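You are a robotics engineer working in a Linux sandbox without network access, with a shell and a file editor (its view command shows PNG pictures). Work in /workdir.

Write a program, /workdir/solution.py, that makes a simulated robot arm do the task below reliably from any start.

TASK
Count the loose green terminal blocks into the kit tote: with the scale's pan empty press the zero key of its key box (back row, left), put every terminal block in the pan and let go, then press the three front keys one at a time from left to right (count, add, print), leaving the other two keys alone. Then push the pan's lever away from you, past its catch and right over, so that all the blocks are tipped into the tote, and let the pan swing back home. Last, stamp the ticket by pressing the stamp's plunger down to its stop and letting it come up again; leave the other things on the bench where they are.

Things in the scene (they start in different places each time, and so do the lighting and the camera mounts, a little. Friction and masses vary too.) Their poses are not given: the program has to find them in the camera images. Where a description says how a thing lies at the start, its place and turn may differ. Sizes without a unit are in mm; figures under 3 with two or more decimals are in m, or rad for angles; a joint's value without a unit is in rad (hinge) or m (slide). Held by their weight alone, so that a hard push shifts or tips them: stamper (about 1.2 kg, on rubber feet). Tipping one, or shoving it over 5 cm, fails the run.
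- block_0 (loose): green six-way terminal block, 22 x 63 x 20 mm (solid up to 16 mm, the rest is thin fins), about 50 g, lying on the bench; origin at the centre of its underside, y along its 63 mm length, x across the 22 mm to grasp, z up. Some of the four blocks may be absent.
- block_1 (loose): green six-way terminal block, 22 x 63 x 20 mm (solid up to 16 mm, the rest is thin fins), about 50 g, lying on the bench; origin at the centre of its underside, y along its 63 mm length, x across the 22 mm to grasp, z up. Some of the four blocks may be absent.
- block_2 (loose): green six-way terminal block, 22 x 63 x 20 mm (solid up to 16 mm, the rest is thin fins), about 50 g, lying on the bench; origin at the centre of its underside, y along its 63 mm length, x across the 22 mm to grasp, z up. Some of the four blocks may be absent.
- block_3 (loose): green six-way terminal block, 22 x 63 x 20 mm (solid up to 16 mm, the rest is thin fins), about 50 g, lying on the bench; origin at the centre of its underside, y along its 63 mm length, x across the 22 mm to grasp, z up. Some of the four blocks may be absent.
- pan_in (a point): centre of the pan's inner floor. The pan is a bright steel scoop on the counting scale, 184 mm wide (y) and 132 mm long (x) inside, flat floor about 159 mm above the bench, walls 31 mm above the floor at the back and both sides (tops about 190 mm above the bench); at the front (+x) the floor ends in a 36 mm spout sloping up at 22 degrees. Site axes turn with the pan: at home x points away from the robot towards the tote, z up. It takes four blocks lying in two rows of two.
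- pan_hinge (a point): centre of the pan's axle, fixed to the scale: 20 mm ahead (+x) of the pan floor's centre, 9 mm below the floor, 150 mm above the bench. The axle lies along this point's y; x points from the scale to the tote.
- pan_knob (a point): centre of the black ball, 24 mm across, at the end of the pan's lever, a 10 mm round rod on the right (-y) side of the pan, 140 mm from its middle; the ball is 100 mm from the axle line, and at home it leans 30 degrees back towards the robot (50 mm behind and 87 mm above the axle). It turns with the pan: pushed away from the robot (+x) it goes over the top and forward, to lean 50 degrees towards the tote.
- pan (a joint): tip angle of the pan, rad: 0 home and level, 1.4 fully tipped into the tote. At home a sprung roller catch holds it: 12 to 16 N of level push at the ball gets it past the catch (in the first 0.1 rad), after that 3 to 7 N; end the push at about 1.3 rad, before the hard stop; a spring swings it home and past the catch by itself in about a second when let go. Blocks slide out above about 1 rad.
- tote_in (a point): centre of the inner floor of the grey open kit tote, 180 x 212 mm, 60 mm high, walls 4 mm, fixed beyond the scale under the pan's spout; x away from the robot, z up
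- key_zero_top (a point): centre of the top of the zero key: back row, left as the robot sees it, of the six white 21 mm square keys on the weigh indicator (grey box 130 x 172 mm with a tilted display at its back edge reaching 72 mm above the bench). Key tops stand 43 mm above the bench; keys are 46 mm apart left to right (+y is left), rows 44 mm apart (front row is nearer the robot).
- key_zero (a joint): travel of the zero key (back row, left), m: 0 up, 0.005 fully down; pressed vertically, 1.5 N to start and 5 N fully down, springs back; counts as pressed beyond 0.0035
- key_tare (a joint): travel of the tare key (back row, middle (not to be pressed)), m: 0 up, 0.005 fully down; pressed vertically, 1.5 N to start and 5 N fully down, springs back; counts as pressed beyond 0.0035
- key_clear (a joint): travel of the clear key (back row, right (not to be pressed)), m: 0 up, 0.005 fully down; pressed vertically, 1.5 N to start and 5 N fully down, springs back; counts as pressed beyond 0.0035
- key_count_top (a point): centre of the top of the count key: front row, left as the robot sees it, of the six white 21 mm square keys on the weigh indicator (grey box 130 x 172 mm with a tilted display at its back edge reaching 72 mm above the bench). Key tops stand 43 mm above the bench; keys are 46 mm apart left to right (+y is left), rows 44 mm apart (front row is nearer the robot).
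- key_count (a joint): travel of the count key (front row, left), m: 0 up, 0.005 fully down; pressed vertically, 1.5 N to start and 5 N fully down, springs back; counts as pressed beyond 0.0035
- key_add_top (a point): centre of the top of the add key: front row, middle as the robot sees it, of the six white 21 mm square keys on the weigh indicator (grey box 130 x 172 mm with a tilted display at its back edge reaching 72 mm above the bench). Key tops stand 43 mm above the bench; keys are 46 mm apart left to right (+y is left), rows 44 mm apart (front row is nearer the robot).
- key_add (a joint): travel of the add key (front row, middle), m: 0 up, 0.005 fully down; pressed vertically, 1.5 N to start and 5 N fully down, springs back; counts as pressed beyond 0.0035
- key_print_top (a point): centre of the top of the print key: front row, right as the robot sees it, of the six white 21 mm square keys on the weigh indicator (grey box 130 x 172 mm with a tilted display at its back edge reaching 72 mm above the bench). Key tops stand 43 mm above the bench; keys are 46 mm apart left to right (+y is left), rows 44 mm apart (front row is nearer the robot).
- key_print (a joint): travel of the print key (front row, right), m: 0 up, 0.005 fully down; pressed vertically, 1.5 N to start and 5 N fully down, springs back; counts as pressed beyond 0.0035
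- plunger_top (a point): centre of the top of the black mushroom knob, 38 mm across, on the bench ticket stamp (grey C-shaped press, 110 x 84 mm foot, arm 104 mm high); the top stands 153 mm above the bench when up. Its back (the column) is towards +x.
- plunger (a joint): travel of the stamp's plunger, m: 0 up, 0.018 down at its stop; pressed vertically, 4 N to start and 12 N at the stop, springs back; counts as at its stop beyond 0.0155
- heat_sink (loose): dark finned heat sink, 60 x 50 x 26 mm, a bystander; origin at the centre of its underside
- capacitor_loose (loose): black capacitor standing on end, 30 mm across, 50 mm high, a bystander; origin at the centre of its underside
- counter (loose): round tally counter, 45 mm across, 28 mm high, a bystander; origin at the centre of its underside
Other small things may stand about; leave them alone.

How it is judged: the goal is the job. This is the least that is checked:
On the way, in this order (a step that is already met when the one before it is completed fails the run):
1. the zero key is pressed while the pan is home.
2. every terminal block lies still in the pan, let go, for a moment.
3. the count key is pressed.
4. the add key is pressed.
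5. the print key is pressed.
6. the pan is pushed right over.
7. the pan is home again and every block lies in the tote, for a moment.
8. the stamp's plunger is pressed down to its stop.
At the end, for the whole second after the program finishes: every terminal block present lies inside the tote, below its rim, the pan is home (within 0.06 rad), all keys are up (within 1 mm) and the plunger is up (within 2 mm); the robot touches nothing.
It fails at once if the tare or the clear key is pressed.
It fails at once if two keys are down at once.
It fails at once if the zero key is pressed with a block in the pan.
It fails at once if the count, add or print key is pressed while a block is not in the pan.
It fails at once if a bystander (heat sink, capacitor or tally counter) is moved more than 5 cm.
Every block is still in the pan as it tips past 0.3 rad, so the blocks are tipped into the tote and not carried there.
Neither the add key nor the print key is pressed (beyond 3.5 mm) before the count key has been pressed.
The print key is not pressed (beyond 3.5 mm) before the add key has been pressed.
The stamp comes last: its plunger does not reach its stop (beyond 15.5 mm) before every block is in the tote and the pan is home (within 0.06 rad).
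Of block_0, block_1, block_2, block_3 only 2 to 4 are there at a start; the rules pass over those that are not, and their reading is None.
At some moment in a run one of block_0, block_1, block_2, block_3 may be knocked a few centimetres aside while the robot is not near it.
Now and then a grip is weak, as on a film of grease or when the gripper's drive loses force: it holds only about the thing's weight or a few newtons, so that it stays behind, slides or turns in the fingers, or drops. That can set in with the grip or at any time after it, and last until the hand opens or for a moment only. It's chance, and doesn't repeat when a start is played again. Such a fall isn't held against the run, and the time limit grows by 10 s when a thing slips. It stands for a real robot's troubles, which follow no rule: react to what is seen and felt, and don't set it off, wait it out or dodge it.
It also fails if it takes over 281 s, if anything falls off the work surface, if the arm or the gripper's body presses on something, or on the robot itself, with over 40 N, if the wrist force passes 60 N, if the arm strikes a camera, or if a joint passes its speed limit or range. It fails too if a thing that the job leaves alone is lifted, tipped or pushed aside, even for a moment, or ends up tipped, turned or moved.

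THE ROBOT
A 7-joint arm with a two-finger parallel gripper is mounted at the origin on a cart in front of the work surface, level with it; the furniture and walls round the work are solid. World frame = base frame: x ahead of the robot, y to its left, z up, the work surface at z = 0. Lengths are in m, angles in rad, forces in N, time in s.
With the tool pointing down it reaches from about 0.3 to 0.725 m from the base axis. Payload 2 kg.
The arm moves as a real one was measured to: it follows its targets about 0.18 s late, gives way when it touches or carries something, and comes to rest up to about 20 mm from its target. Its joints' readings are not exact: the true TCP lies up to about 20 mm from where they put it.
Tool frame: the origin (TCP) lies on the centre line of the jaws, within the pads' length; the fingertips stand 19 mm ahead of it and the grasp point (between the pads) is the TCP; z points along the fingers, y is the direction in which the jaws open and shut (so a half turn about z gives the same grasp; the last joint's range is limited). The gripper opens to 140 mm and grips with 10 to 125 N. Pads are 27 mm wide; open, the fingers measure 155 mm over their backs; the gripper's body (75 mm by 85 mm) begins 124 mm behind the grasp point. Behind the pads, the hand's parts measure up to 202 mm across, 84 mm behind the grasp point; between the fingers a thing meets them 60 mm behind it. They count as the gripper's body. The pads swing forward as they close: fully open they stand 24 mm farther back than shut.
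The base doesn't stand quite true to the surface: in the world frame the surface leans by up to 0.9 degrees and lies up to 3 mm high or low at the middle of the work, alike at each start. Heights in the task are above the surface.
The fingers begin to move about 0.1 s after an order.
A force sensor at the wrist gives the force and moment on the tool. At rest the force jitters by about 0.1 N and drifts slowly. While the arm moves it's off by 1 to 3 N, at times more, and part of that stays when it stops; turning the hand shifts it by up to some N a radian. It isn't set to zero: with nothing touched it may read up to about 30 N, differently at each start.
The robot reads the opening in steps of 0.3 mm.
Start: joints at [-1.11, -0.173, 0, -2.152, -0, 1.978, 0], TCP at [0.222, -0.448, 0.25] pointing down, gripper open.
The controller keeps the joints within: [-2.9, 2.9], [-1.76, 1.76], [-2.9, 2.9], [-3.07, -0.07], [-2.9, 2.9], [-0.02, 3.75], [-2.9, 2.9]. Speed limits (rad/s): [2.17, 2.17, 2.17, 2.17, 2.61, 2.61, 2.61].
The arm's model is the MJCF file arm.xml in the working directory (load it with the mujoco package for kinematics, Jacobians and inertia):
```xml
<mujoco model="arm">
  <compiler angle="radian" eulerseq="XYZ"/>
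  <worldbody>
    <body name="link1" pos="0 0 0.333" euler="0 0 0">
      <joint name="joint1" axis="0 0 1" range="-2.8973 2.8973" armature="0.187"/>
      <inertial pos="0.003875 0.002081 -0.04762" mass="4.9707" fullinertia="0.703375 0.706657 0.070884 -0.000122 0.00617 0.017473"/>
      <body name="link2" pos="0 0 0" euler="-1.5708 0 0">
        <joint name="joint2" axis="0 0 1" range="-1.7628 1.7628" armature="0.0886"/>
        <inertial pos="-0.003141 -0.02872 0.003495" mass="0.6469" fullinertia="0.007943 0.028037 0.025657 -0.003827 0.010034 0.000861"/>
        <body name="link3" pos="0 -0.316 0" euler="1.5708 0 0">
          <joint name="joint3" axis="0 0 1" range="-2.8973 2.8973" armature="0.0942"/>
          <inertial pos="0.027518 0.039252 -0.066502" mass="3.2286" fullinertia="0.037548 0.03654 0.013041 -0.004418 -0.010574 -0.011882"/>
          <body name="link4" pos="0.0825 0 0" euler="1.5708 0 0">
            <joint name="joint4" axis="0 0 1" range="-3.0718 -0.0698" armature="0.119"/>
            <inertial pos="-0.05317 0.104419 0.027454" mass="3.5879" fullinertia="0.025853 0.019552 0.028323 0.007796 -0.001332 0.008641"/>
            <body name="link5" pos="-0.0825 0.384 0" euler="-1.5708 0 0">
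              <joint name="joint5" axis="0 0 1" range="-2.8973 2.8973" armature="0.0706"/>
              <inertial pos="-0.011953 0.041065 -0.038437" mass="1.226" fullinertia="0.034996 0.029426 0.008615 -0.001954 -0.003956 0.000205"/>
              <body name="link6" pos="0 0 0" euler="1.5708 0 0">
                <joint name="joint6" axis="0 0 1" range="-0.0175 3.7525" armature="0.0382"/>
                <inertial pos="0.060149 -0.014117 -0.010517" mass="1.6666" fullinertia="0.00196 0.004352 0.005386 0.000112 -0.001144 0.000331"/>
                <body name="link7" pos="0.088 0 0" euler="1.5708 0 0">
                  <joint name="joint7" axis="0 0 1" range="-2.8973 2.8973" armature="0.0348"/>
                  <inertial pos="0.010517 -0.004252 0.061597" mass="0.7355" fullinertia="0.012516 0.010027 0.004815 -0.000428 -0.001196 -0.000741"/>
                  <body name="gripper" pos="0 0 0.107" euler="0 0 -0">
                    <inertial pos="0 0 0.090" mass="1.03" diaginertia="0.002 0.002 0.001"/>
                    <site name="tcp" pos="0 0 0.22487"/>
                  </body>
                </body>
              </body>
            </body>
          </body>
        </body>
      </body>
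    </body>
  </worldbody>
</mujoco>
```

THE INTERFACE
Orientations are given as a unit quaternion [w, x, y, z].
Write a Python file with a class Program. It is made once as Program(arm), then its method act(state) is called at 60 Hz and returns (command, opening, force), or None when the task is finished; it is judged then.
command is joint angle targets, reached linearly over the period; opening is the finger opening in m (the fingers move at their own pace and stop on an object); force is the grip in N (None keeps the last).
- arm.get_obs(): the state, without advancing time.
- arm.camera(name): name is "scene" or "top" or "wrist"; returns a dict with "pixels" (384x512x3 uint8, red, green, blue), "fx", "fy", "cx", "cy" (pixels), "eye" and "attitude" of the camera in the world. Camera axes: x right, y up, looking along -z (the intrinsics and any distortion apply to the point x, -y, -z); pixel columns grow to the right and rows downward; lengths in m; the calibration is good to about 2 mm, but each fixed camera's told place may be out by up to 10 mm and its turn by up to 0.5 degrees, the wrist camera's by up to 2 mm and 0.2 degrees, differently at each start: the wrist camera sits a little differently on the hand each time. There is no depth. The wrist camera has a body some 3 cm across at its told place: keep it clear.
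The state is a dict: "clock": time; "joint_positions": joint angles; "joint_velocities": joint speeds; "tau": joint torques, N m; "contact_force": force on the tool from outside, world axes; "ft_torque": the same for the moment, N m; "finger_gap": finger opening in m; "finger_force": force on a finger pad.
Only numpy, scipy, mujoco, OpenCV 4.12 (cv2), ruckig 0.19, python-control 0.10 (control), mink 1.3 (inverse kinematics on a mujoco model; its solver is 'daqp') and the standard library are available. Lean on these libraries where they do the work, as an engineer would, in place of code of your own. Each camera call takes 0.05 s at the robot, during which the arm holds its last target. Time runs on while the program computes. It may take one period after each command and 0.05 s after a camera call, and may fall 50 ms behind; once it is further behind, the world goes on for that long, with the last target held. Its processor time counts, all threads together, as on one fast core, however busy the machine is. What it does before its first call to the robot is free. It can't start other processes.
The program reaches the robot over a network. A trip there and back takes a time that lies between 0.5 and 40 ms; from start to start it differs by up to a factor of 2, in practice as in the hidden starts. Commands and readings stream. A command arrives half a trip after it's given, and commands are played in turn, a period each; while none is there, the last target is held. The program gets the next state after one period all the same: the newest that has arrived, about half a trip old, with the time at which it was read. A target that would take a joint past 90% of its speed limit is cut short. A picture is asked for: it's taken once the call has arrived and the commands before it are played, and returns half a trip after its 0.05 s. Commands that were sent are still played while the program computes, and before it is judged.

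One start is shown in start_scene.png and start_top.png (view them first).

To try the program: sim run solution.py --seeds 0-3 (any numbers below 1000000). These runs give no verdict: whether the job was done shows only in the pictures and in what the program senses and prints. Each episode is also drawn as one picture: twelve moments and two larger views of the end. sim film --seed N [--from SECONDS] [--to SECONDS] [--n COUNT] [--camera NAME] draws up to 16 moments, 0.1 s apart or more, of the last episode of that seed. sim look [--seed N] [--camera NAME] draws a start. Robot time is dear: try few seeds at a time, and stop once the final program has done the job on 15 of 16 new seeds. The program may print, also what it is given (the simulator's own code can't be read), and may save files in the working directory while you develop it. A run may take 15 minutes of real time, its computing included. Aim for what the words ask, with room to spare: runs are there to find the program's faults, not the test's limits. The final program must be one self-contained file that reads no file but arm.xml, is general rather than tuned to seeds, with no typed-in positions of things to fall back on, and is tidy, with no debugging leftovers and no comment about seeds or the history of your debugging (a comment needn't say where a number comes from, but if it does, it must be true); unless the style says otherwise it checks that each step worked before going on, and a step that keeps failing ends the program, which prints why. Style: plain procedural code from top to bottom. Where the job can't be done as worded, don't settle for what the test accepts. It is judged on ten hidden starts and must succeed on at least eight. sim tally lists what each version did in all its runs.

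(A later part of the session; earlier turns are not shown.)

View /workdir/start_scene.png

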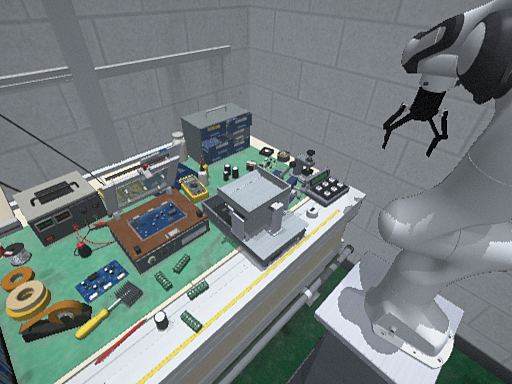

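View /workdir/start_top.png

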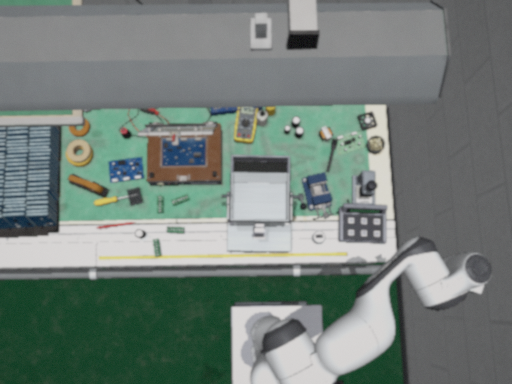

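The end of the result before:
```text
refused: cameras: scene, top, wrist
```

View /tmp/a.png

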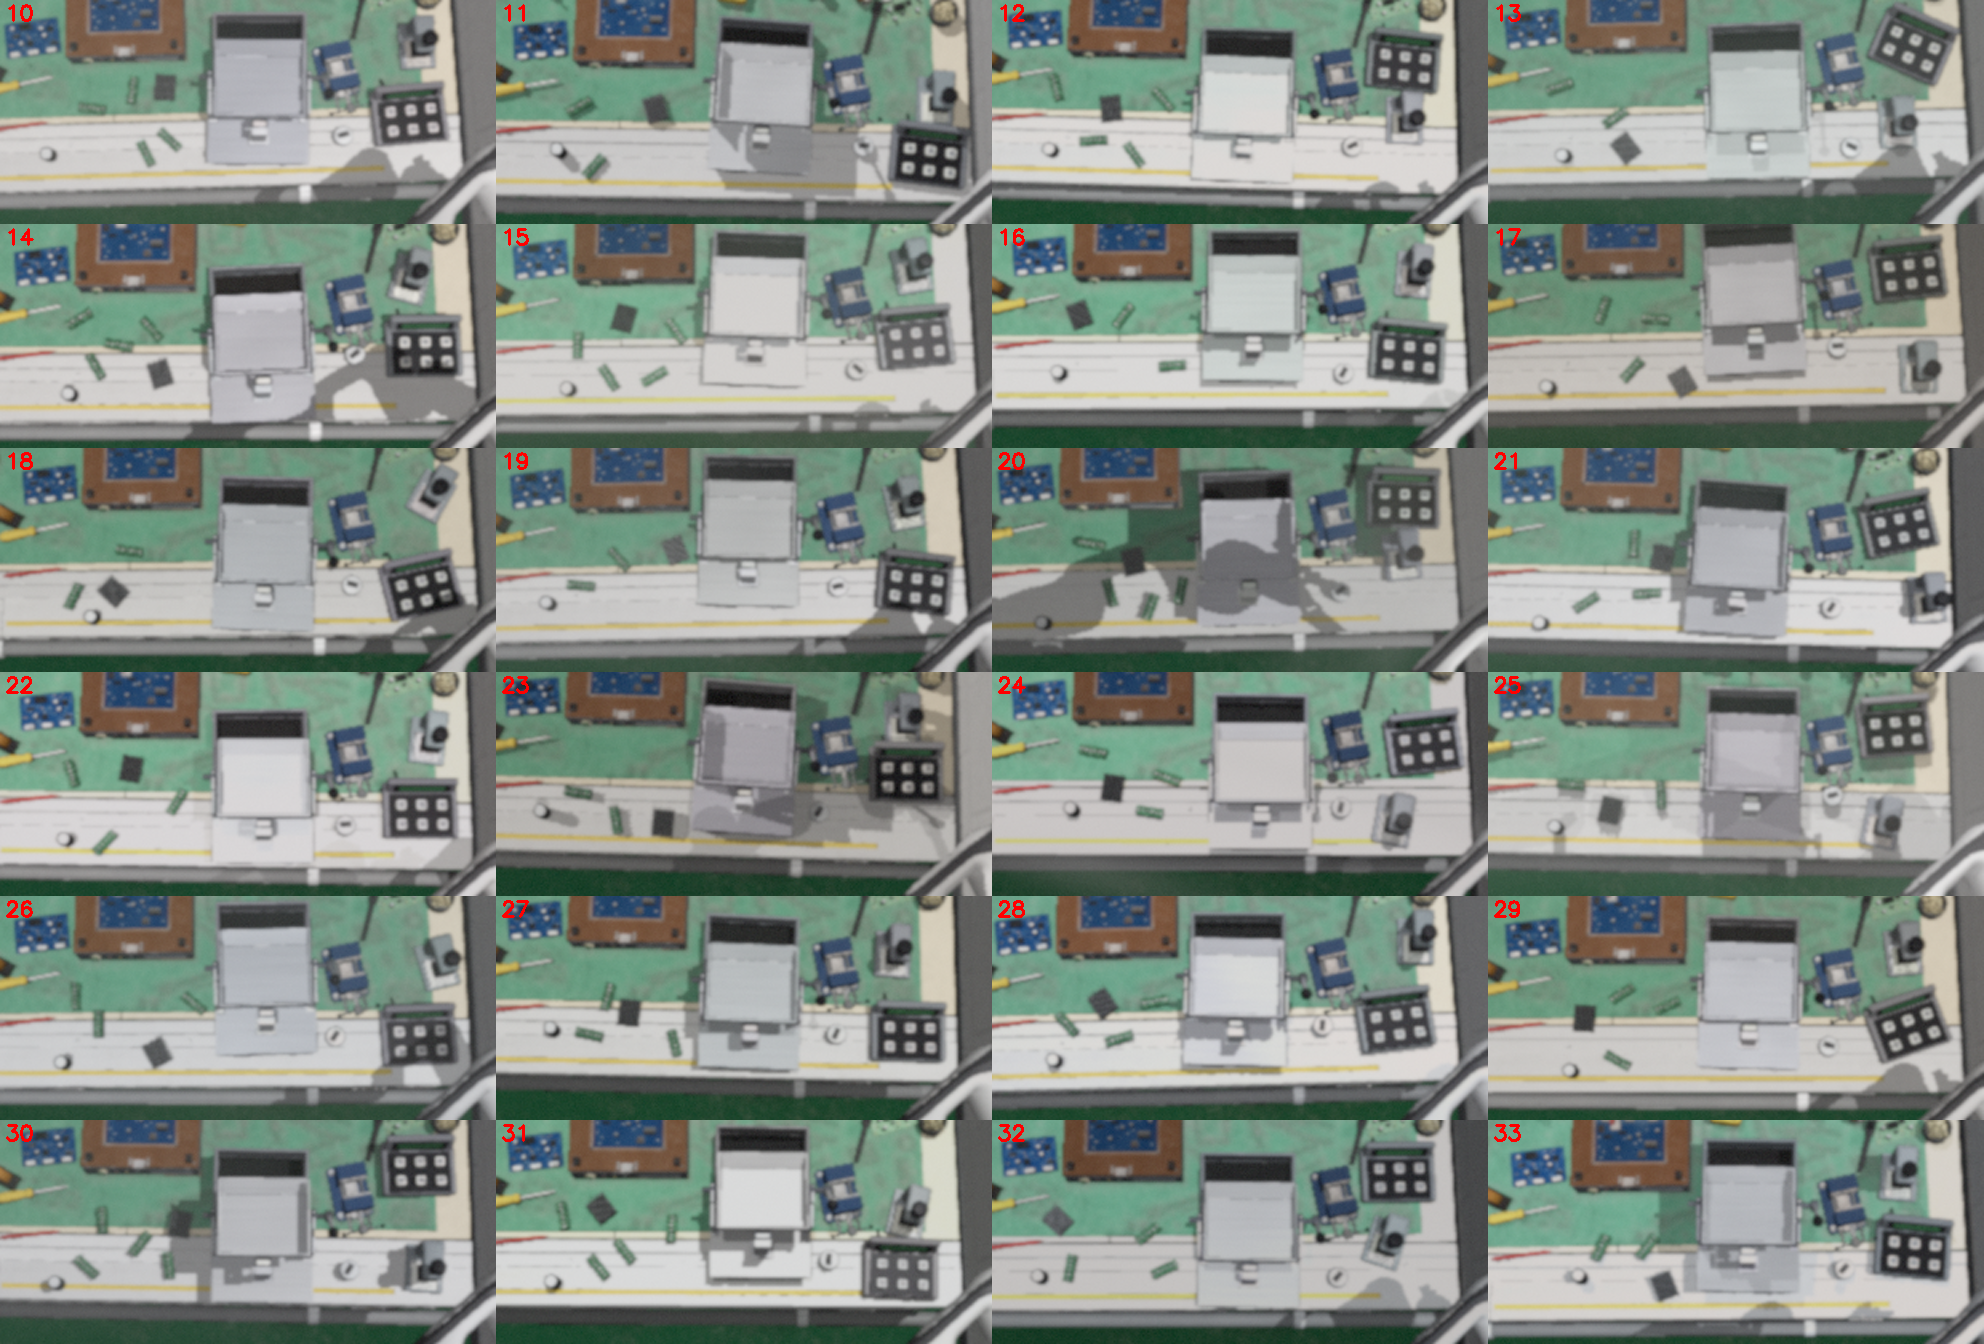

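```bash
cd /workdir && cat > dev/probe1.py <<'E'
import numpy as np, pickle, mujoco, mink, time, os
from scipy.spatial.transform import Rotation as R, Slerp
def tool(yaw,pitch=0):
    return (R.from_euler('z',yaw)*R.from_euler('y',-pitch)*R.from_euler('x',np.pi)).as_matrix()
class Program:
    def __init__(s, arm):
        s.arm=arm; s.g=s.run()
        s.m=mujoco.MjModel.from_xml_path('arm.xml'); s.d=mujoco.MjData(s.m)
        s.cfg=mink.Configuration(s.m); s.task=mink.FrameTask('tcp','site',1.0,0.5); s.post=mink.PostureTask(s.m,[0,0,0.02,0,0.005,0,0])
        s.post.set_target(np.zeros(7)); s.lim=[mink.ConfigurationLimit(s.m)]
        s.log=[]; s.pics=[]; s.gap=0.14; s.bias=np.zeros(7)
    def act(s,st):
        s.st=st
        r=next(s.g,None)
        if r is not None: s.log.append((st,s.cfg.q.copy(),r[0].copy()))
        return r
    def fk(s,q):
        s.d.qpos[:]=q; mujoco.mj_kinematics(s.m,s.d); return s.d.site_xpos[0].copy(),s.d.site_xmat[0].reshape(3,3).copy()
    def ik(s,p,Rm):
        s.task.set_target(mink.SE3.from_rotation_and_translation(mink.SO3.from_matrix(Rm),p))
        for i in range(2):
            s.cfg.integrate_inplace(mink.solve_ik(s.cfg,[s.task,s.post],1.0,'daqp',damping=1e-4,limits=s.lim),1.0)
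        return s.cfg.q
    def move(s,p,Rm,T):
        p0,R0=s.fk(s.cfg.q); sl=Slerp([0,1],R.from_matrix([R0,Rm])); n=int(T*60)
        for i in range(1,n+1):
            u=i/n; u=u**3*(10-15*u+6*u*u)
            yield s.ik(p0+(np.array(p)-p0)*u,sl(min(u,1)).as_matrix())+s.bias,s.gap,None
    def hold(s,T,ki=0):
        for i in range(int(T*60)):
            s.bias+=ki/60*(s.cfg.q-s.st['joint_positions'])
            yield s.cfg.q+s.bias,s.gap,None
    def shot(s,name,cam='wrist'):
        c=s.arm.camera(cam); s.pics.append((name,c,s.arm.get_obs()))
    def visit(s,name,p,Rm,T=1.5):
        yield from s.move(p,Rm,T); yield from s.hold(0.7)
        e0=s.fk(s.st['joint_positions'])[0]-p
        yield from s.hold(1.0,3.0)
        print(name,e0*1e3,(s.fk(s.st['joint_positions'])[0]-p)*1e3,s.bias*1e3,s.st['contact_force'])
        s.shot(name)
    def run(s):
        np.set_printoptions(precision=1,suppress=True,linewidth=200)
        s.cfg.update(np.array(s.st['joint_positions']))
        s.shot('top','top'); s.shot('scene','scene')
        yield from s.move([0.25,-0.40,0.30],tool(-0.9),1.0)
        s.gap=0.0
        yield from s.visit('r0',[0.42,-0.33,0.28],tool(0))
        yield from s.visit('r1',[0.50,-0.36,0.24],tool(0))
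        yield from s.visit('r2',[0.42,-0.14,0.30],tool(0))
        s.gap=0.05
        yield from s.visit('p0',[0.40,0.0,0.30],tool(0))
        yield from s.visit('lamp0',[0.45,0.0,0.45],tool(0,1.2),2.5)
        yield from s.visit('lamp1',[0.45,0.0,0.32],tool(0,1.2),1.5)
        yield from s.visit('p1',[0.45,0.05,0.28],tool(0),2.5)
        yield from s.visit('p2',[0.45,0.05,0.28],tool(1.57),2.0)
        s.gap=0.14
        yield from s.visit('b0',[0.45,0.27,0.26],tool(0),2.0)
        s.gap=0.05
        yield from s.visit('b1',[0.45,0.30,0.12],tool(0))
        yield from s.visit('b2',[0.45,0.30,0.12],tool(1.2))
        pickle.dump((s.log,s.pics),open(f'data/probe1_{int(time.time()*1000)}.pkl','wb'))
E
time sim run dev/probe1.py --seeds 20; ls data
```

```text
seed 20: stopped at 23.59 s: the force at the wrist passed 60 N (23.59 s)
  peaks (forces smoothed over 0.04 s; joint_speed as a share of its limit): {'wrist_N': 65.67, 'joint_speed': 0.96}
  printed:
    r0 [-4.7  5.  -4.2] [ 1.3  0.3 -0.1] [  0.1   9.6  -6.3  16.1  -0.   10.6 -18.2] [ 6.1 -2.1  1.2]
    r1 [-0.8 -4.6 -1.2] [ 2.6 -0.4 -0.8] [  8.6   1.3  -8.8  15.7  -0.1 -11.1  13.5] [ 6.2 -2.3  1.4]
    r2 [ 7.6 -2.2  2.3] [-1.7  0.6  0.4] [  8.7 -29.6 -10.8 -15.8  -0.1 -10.9   9.5] [ 5.9 -2.2  1.4]
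    p0 [-0.5 -1.3 -0.9] [-1.   0.2 -1. ] [ 15.6 -18.3 -10.8   1.4  -0.1 -21.6  16.2] [ 5.7 -2.2  1.2]
    lamp0 [-0.  10.  -6.4] [ 1.5 -0.6  9.7] [-12.1 -24.4  19.8 -28.5  31.1  24.1 -22. ] [ 6.2 -2.2  0.1]
    lamp1 [ 0.9  2.3 25.3] [ 7.3  3.3 28.3] [ -9.3  -0.6  -3.5 -49.3 -33.9  51.1  30.8] [ 6.1 -2.1 -0.2]
seed 20 drawn, picture: /workdir/pics/film_3_20.png
1 run
top

real	0m59.108s
user	0m0.050s
sys	0m0.022s
```

```bash
cd /workdir && sim film --seed 20 --from 13 --to 23.6 --n 16
```

View /workdir/pics/film_3_20.png

```text
picture: /workdir/pics/part_0_20.png
```

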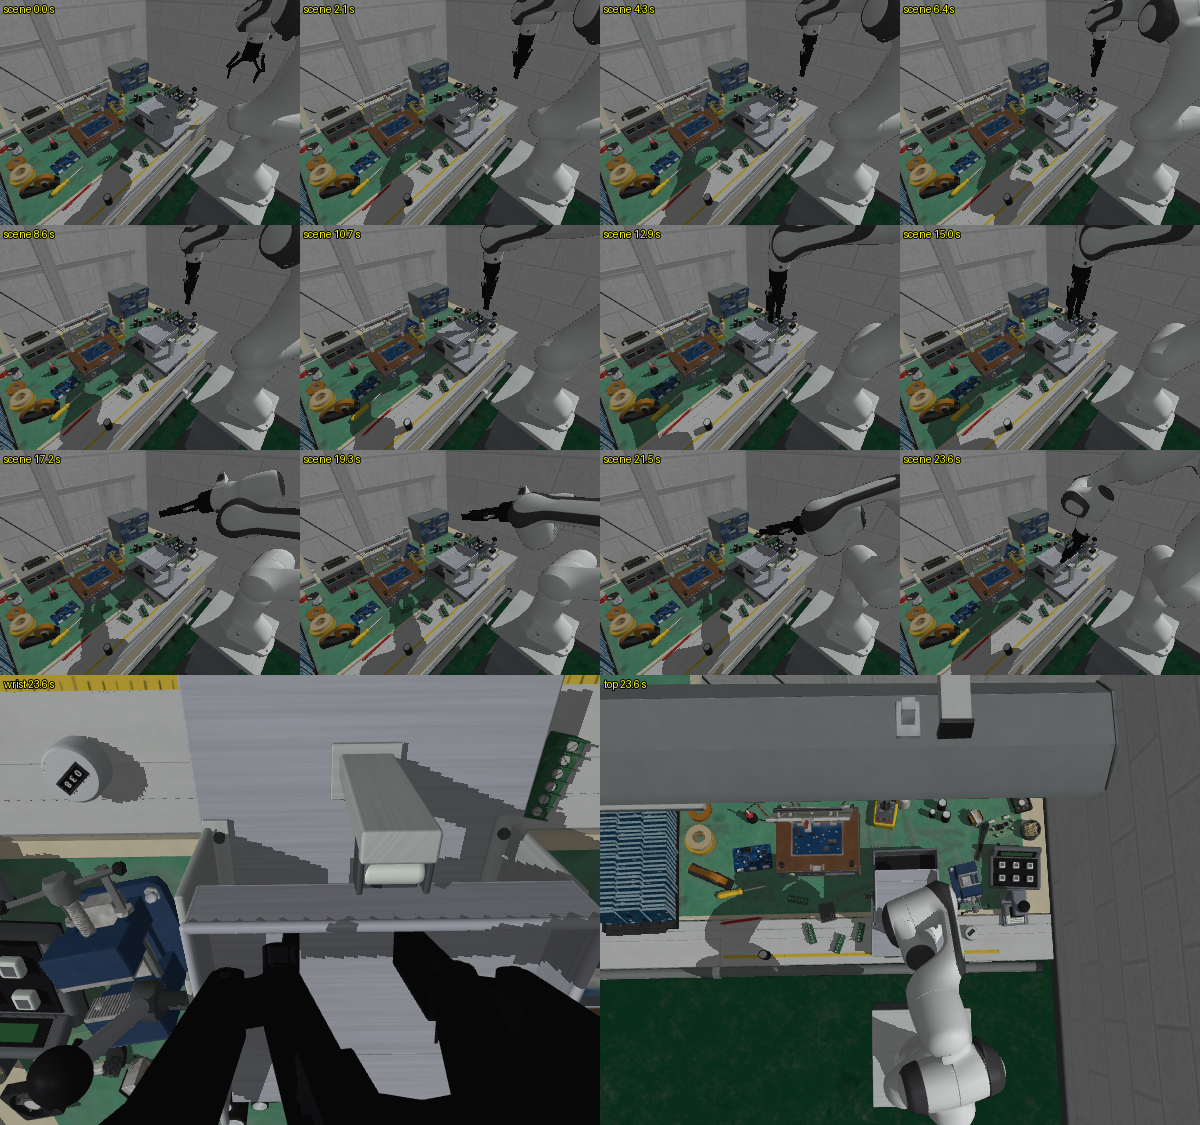

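```bash
cd /workdir && sed -i '/lamp0/d;/lamp1/d' dev/probe1.py && sed -i "s/tool(0),2.5)/tool(0),1.2)/" dev/probe1.py && time sim run dev/probe1.py --seeds 20; sim run dev/probe1.py --seeds 9; ls data
```

```text
seed 20: ran (32.46 s)
  peaks (forces smoothed over 0.04 s; joint_speed as a share of its limit): {'wrist_N': 1.34, 'joint_speed': 0.71}
  printed:
    r0 [-4.7  5.  -4.2] [ 1.3  0.3 -0.1] [  0.1   9.6  -6.3  16.1  -0.   10.6 -18.2] [ 6.1 -2.1  1.2]
    r1 [-0.8 -4.6 -1.2] [ 2.6 -0.4 -0.8] [  8.6   1.3  -8.8  15.7  -0.1 -11.1  13.5] [ 6.2 -2.3  1.4]
    r2 [ 7.6 -2.2  2.3] [-1.7  0.6  0.4] [  8.7 -29.6 -10.8 -15.8  -0.1 -10.9   9.5] [ 5.9 -2.2  1.4]
    p0 [-0.5 -1.3 -0.9] [-1.   0.2 -1. ] [ 15.6 -18.3 -10.8   1.4  -0.1 -21.6  16.2] [ 5.7 -2.2  1.2]
    p1 [-12.3  -0.4   2.2] [ 1.9  0.7 -0.8] [  9.    7.1 -10.   14.1  -0.1  10.4  10.5] [ 5.9 -2.2  1.5]
    p2 [ 2.1  0.7 -0.6] [ 2.1  0.7 -0.6] [  2.3 -11.7  -5.7   1.3  -0.1   2.3 -16.8] [ 6.9 -3.6  1.2]
    b0 [-2.6 -5.7  2.6] [ 0.8  1.  -0.7] [ 7.6  7.1 -1.4 14.3 -0.2 11.3 17. ] [ 6.3 -2.1  1.2]
    b1 [4.9 3.3 0.7] [-0.1 -0.  -0.5] [  2.9 -34.7   2.9 -32.   -0.2  23.5  13.4] [ 6.  -1.8  1.3]
    b2 [-1.  -0.3  1.1] [-1.  -0.3  1.1] [ -3.3 -16.1   7.2 -15.1  -0.2  17.9 -12.6] [ 6.4 -3.5  1.1]
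seed 20 drawn, picture: /workdir/pics/film_4_20.png
1 run
seed 9: ran (32.5 s, 0.05 s of it while the program computed)
  peaks (forces smoothed over 0.04 s; joint_speed as a share of its limit): {'wrist_N': 1.35, 'joint_speed': 0.71}
  printed:
    r0 [-4.7  5.1 -4.2] [ 1.3  0.3 -0.1] [  0.1   9.6  -6.3  16.1  -0.   10.6 -18.2] [-3.4 -1.3 -4.5]
    r1 [-0.8 -4.7 -1.2] [ 2.6 -0.5 -0.8] [  8.6   1.2  -8.8  15.7  -0.  -11.1  13.5] [-3.5 -1.7 -4.7]
    r2 [ 7.6 -2.2  2.3] [-1.7  0.6  0.4] [  8.7 -29.6 -10.8 -15.8  -0.1 -10.8   9.5] [-3.5 -1.6 -4.6]
    p0 [-0.5 -1.3 -0.9] [-1.   0.2 -1. ] [ 15.6 -18.3 -10.8   1.4  -0.1 -21.6  16.2] [-3.5 -1.9 -4.8]
    p1 [-12.3  -0.4   2.2] [ 1.9  0.7 -0.8] [  9.    7.  -10.   14.1  -0.1  10.4  10.4] [-3.7 -1.9 -4.6]
    p2 [ 2.1  0.7 -0.6] [ 2.1  0.7 -0.6] [  2.3 -11.7  -5.7   1.3  -0.1   2.3 -16.8] [-4.4 -2.  -4.8]
    b0 [-2.6 -5.7  2.6] [ 0.8  1.  -0.7] [ 7.6  7.  -1.4 14.3 -0.1 11.3 17. ] [-3.3 -1.7 -4.7]
    b1 [4.9 3.3 0.7] [-0.1 -0.  -0.5] [  2.9 -34.7   2.8 -32.   -0.1  23.5  13.4] [-3.6 -1.7 -4.8]
    b2 [-1.  -0.3  1.1] [-1.  -0.3  1.1] [ -3.2 -16.1   7.1 -15.1  -0.2  17.9 -12.7] [-4.2 -1.8 -4.5]
seed 9 drawn, picture: /workdir/pics/film_5_9.png
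1 run
probe1_1799223097919.pkl
probe1_1799223174797.pkl
top

real	1m12.466s
user	0m0.046s
sys	0m0.015s
```

```bash
cd /workdir && mv data/probe1_1799223097919.pkl data/p20.pkl; mv data/probe1_1799223174797.pkl data/p9.pkl; python -c "
import pickle,cv2,numpy as np
for s in (20,9):
    log,pics=pickle.load(open(f'data/p{s}.pkl','rb'))
    ims=[cv2.resize(c['pixels'][...,::-1],None,fx=1.25,fy=1.25,interpolation=cv2.INTER_CUBIC) for n,c,o in pics[2:]]
    cv2.imwrite(f'/tmp/s{s}.png',np.vstack([np.hstack(ims[i:i+3]) for i in (0,3,6)]))
"; python -c "import matplotlib"
```

View /tmp/s20.png

View /tmp/s9.png

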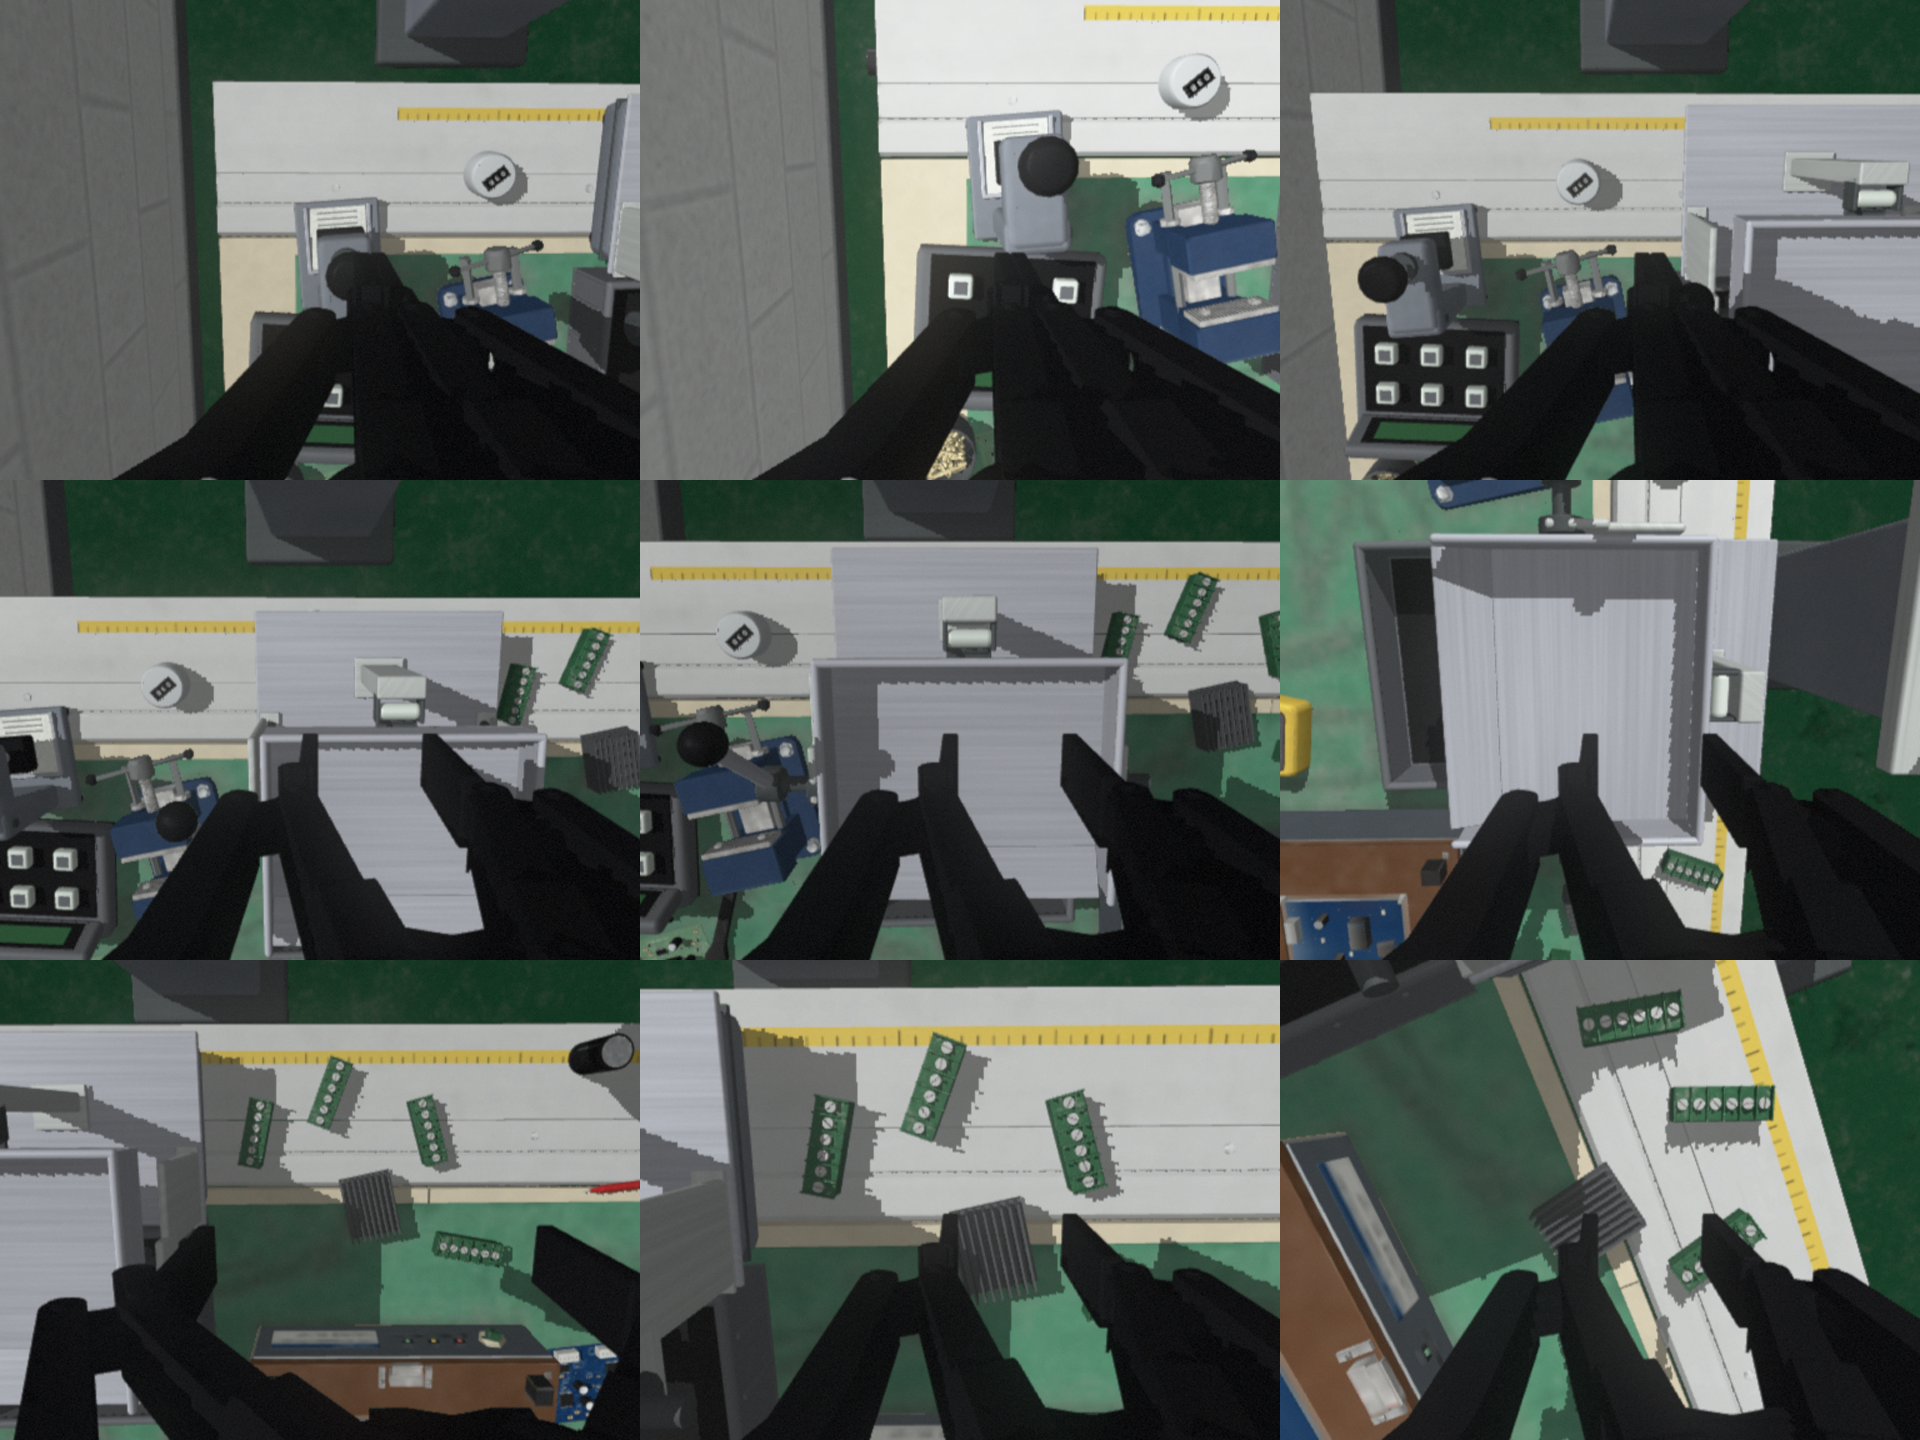

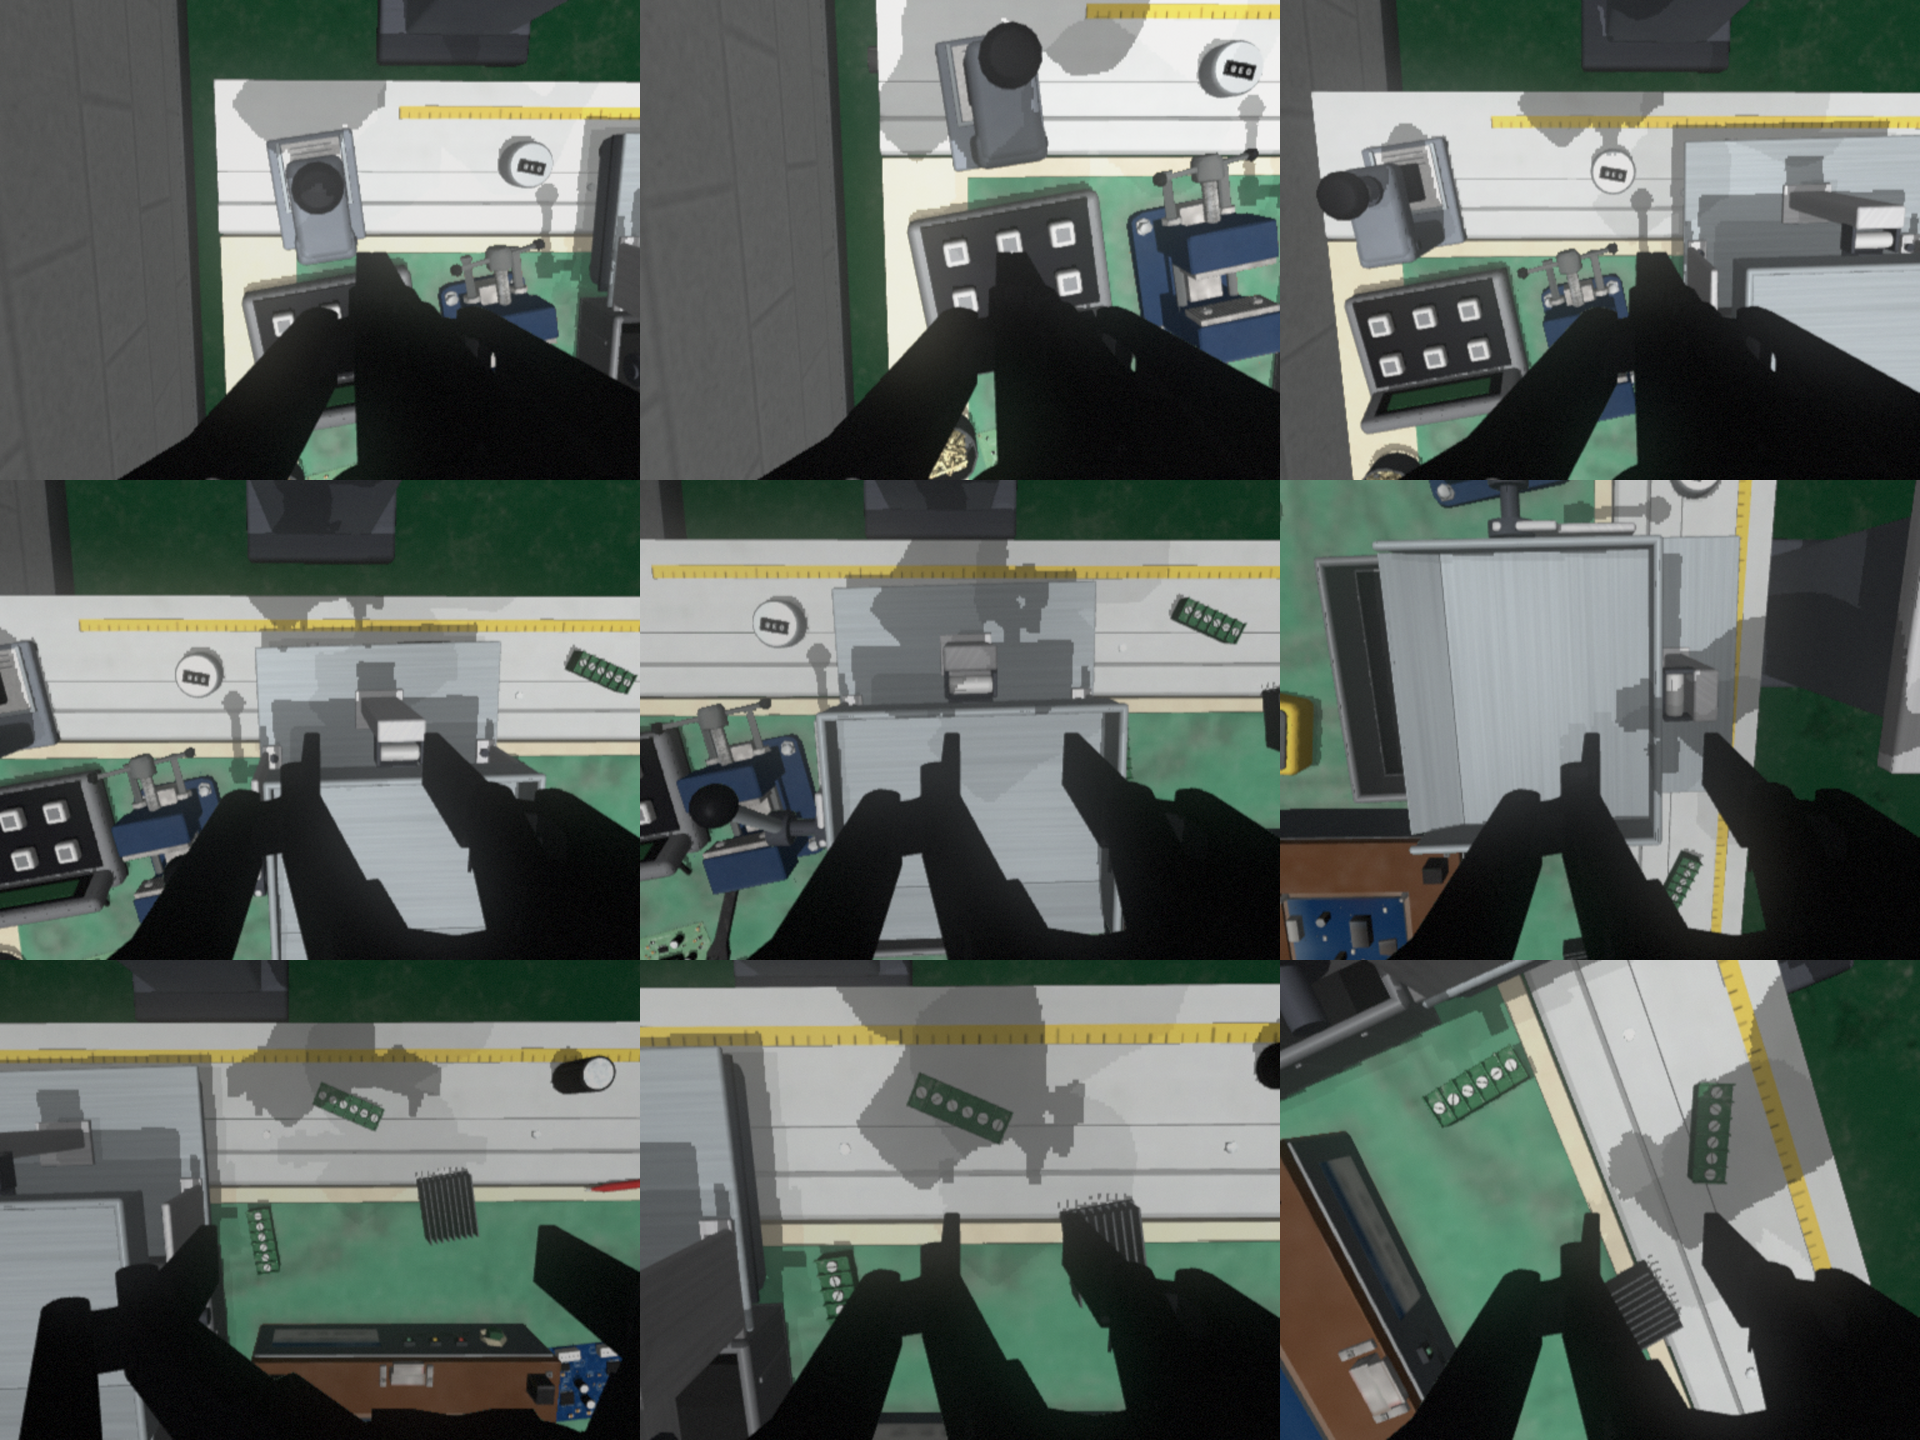

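```bash
cd /workdir && cat > dev/an1.py <<'E'
import pickle,numpy as np,mujoco,matplotlib; matplotlib.use('Agg'); import matplotlib.pyplot as plt
np.set_printoptions(precision=3,suppress=True,linewidth=200)
log,pics=pickle.load(open('data/p20.pkl','rb'))
t=np.array([l[0]['clock'] for l in log]);q=np.array([l[0]['joint_positions'] for l in log]);v=np.array([l[0]['joint_velocities'] for l in log]);qc=np.array([l[2] for l in log]);qr=np.array([l[1] for l in log]);tau=np.array([l[0]['tau'] for l in log])
F=np.array([l[0]['contact_force'] for l in log]); gap=np.array([l[0]['finger_gap'] for l in log])
m=mujoco.MjModel.from_xml_path('arm.xml');d=mujoco.MjData(m)
fig,ax=plt.subplots(9,2,figsize=(20,20),gridspec_kw={'width_ratios':[3,1]})
a=np.gradient(v,t,axis=0)
for j in range(7):
    e=qc[:,j]-q[:,j]
    ax[j,0].plot(t,e);ax[j,0].plot(t,v[:,j]*.15);ax[j,0].grid();ax[j,0].set_ylim(-.15,.15)
    ax[j,1].plot(v[:,j],e,'.',ms=2);ax[j,1].grid()
    mv=abs(v[:,j])>0.02
    A=np.c_[v[:,j],np.sign(v[:,j]),a[:,j],np.ones(len(t))][mv]
    if mv.sum()>10:
        c=np.linalg.lstsq(A,e[mv],rcond=None)[0];print(j,c*1e3,np.std(A@c-e[mv])*1e3)
ax[7,0].plot(t,F-F[0]);ax[8,0].plot(t,gap)
plt.tight_layout();plt.savefig('/tmp/a.png',dpi=85)
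E
python dev/an1.py
```

View /tmp/a.png

```text
0 [185.656   5.02   21.766   5.02 ] 4.933495416048749
1 [228.698  16.05   32.343 -10.442] 8.52227926309153
3 [260.637  13.468  32.185   0.229] 7.090093239104141
5 [230.552   7.669  16.821   0.182] 8.58609602253759
6 [214.093  14.966  17.941  -1.44 ] 4.001481037087941
```

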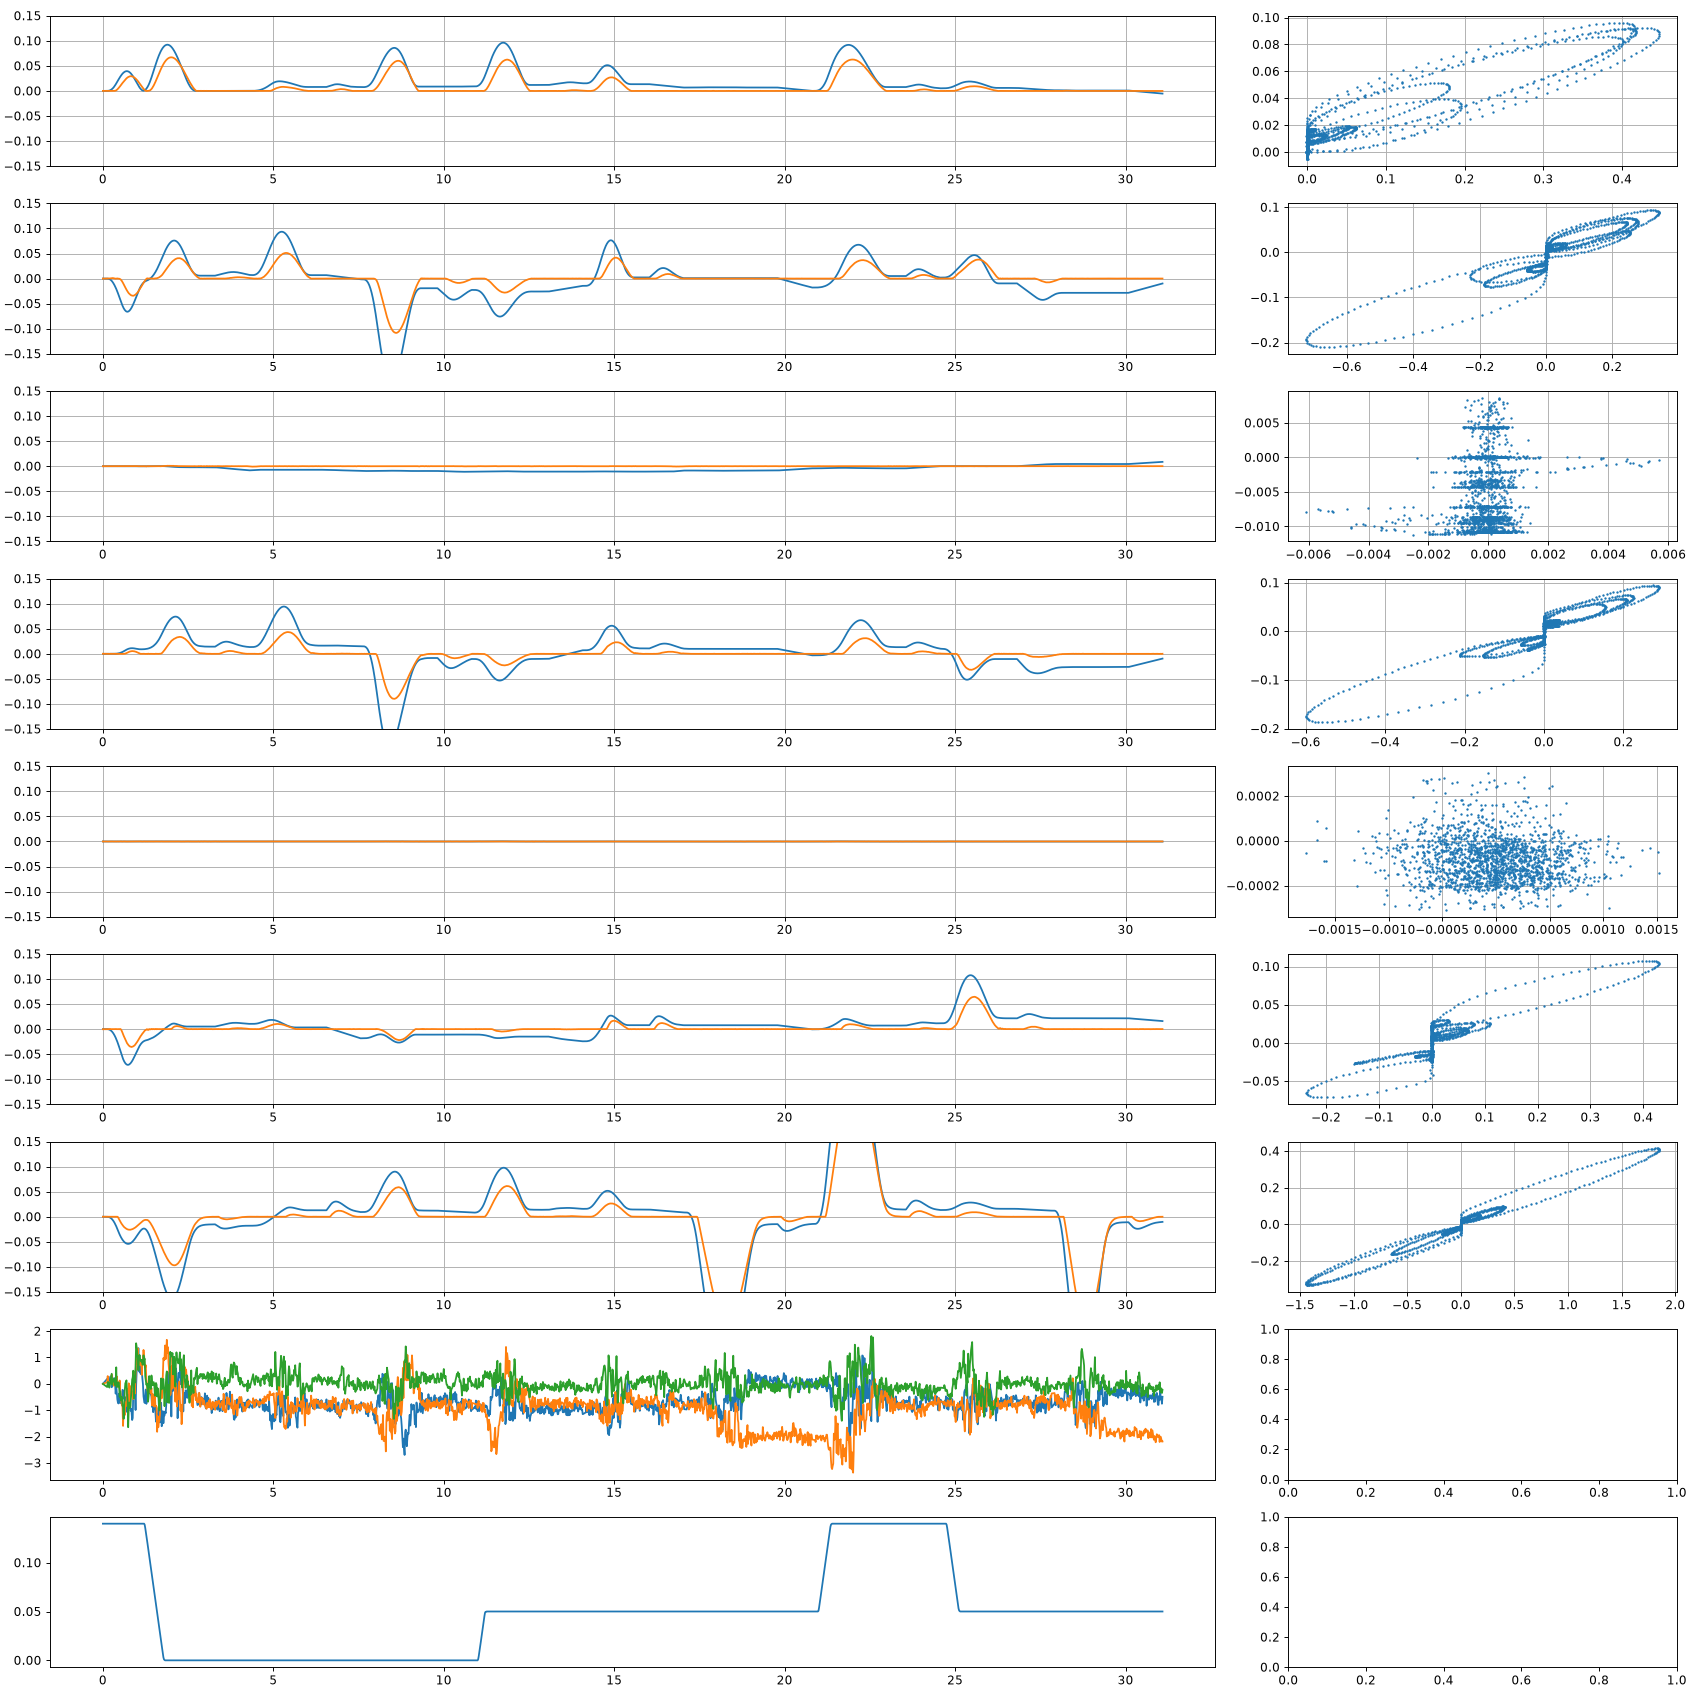

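```bash
cd /workdir && cat > dev/an2.py <<'E'
exec(open('dev/an1.py').read().split('fig,ax')[0])
from scipy.signal import lfilter, savgol_filter
G=[];JJ=[];MM=[]
for qq in q:
    d.qpos[:]=qq;d.qvel[:]=0;mujoco.mj_forward(m,d);G.append(d.qfrc_bias.copy())
    jp=np.zeros((3,7));jr=np.zeros((3,7));mujoco.mj_jacSite(m,d,jp,jr,0);JJ.append(np.r_[jp,jr])
G=np.array(G)
print(np.unique(np.round(np.diff(t),3),return_counts=True))
for j in [0,1,3,5,6]:
    best=[]
    for dl in np.arange(0,0.16,0.01):
      for tf in [0,0.02,0.04,0.06,0.08]:
        c=np.interp(t-dl,t,qc[:,j])
        if tf: al=1-np.exp(-1/60/tf); c=lfilter([al],[1,al-1],c-c[0])+c[0]
        A=np.c_[c-q[:,j],v[:,j],np.ones(len(t))]
        y=tau[:,j]-G[:,j]
        k=np.linalg.lstsq(A,y,rcond=None)[0]; best.append((np.std(A@k-y),dl,tf,k))
    print('tau',j,min(best,key=lambda b:b[0]),np.std(y))
    best=[]
    a=savgol_filter(v[:,j],9,2,deriv=1,delta=1/60)
    for dl in np.arange(0,0.2,0.01):
        c=np.interp(t-dl,t,qc[:,j]);mv=abs(v[:,j])>0.01
        A=np.c_[v[:,j],np.sign(v[:,j]),a,np.ones(len(t))][mv];y=(c-q[:,j])[mv]
        k=np.linalg.lstsq(A,y,rcond=None)[0]; best.append((np.std(A@k-y),dl,k*1e3))
    print('kin',j,min(best,key=lambda b:b[0]))
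fig,ax=plt.subplots(7,1,figsize=(20,14))
for j in range(7): ax[j].plot(t,tau[:,j]-G[:,j]);ax[j].plot(t,v[:,j]*3);ax[j].grid()
plt.tight_layout();plt.savefig('/tmp/a.png',dpi=70)
E
python dev/an2.py
```

```text
(array([0.017, 0.075, 0.083, 0.125]), array([1820,    5,    3,    1]))
tau 0 (np.float64(0.4749692040687461), np.float64(0.0), 0, array([38.594, -7.371,  0.111])) 0.5741715471140835
kin 0 (np.float64(0.0043072308873566955), np.float64(0.13), array([70.825,  4.229,  5.942,  4.229]))
tau 1 (np.float64(0.31611699888304323), np.float64(0.01), 0, array([44.162, -9.114, -1.318])) 0.9320633251267716
kin 1 (np.float64(0.007055825542151035), np.float64(0.14), array([114.738,  14.183,   9.807, -10.288]))
tau 3 (np.float64(0.3303315009934082), np.float64(0.12), 0.08, array([46.153, -3.226,  0.775])) 0.7636964778491323
kin 3 (np.float64(0.006277394220187595), np.float64(0.15), array([135.143,  11.923,   5.477,   0.575]))
tau 5 (np.float64(0.2915196193495792), np.float64(0.12), 0, array([37.745, -2.601,  0.17 ])) 0.5888414568797425
kin 5 (np.float64(0.007475359807092971), np.float64(0.19), array([47.358,  8.596, -0.903,  0.161]))
tau 6 (np.float64(0.08823788297368662), np.float64(0.06), 0.08, array([21.691, -1.893,  0.02 ])) 0.30543477642167843
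kin 6 (np.float64(0.003278172179682444), np.float64(0.09), array([128.356,  14.127,   3.047,  -1.059]))
```

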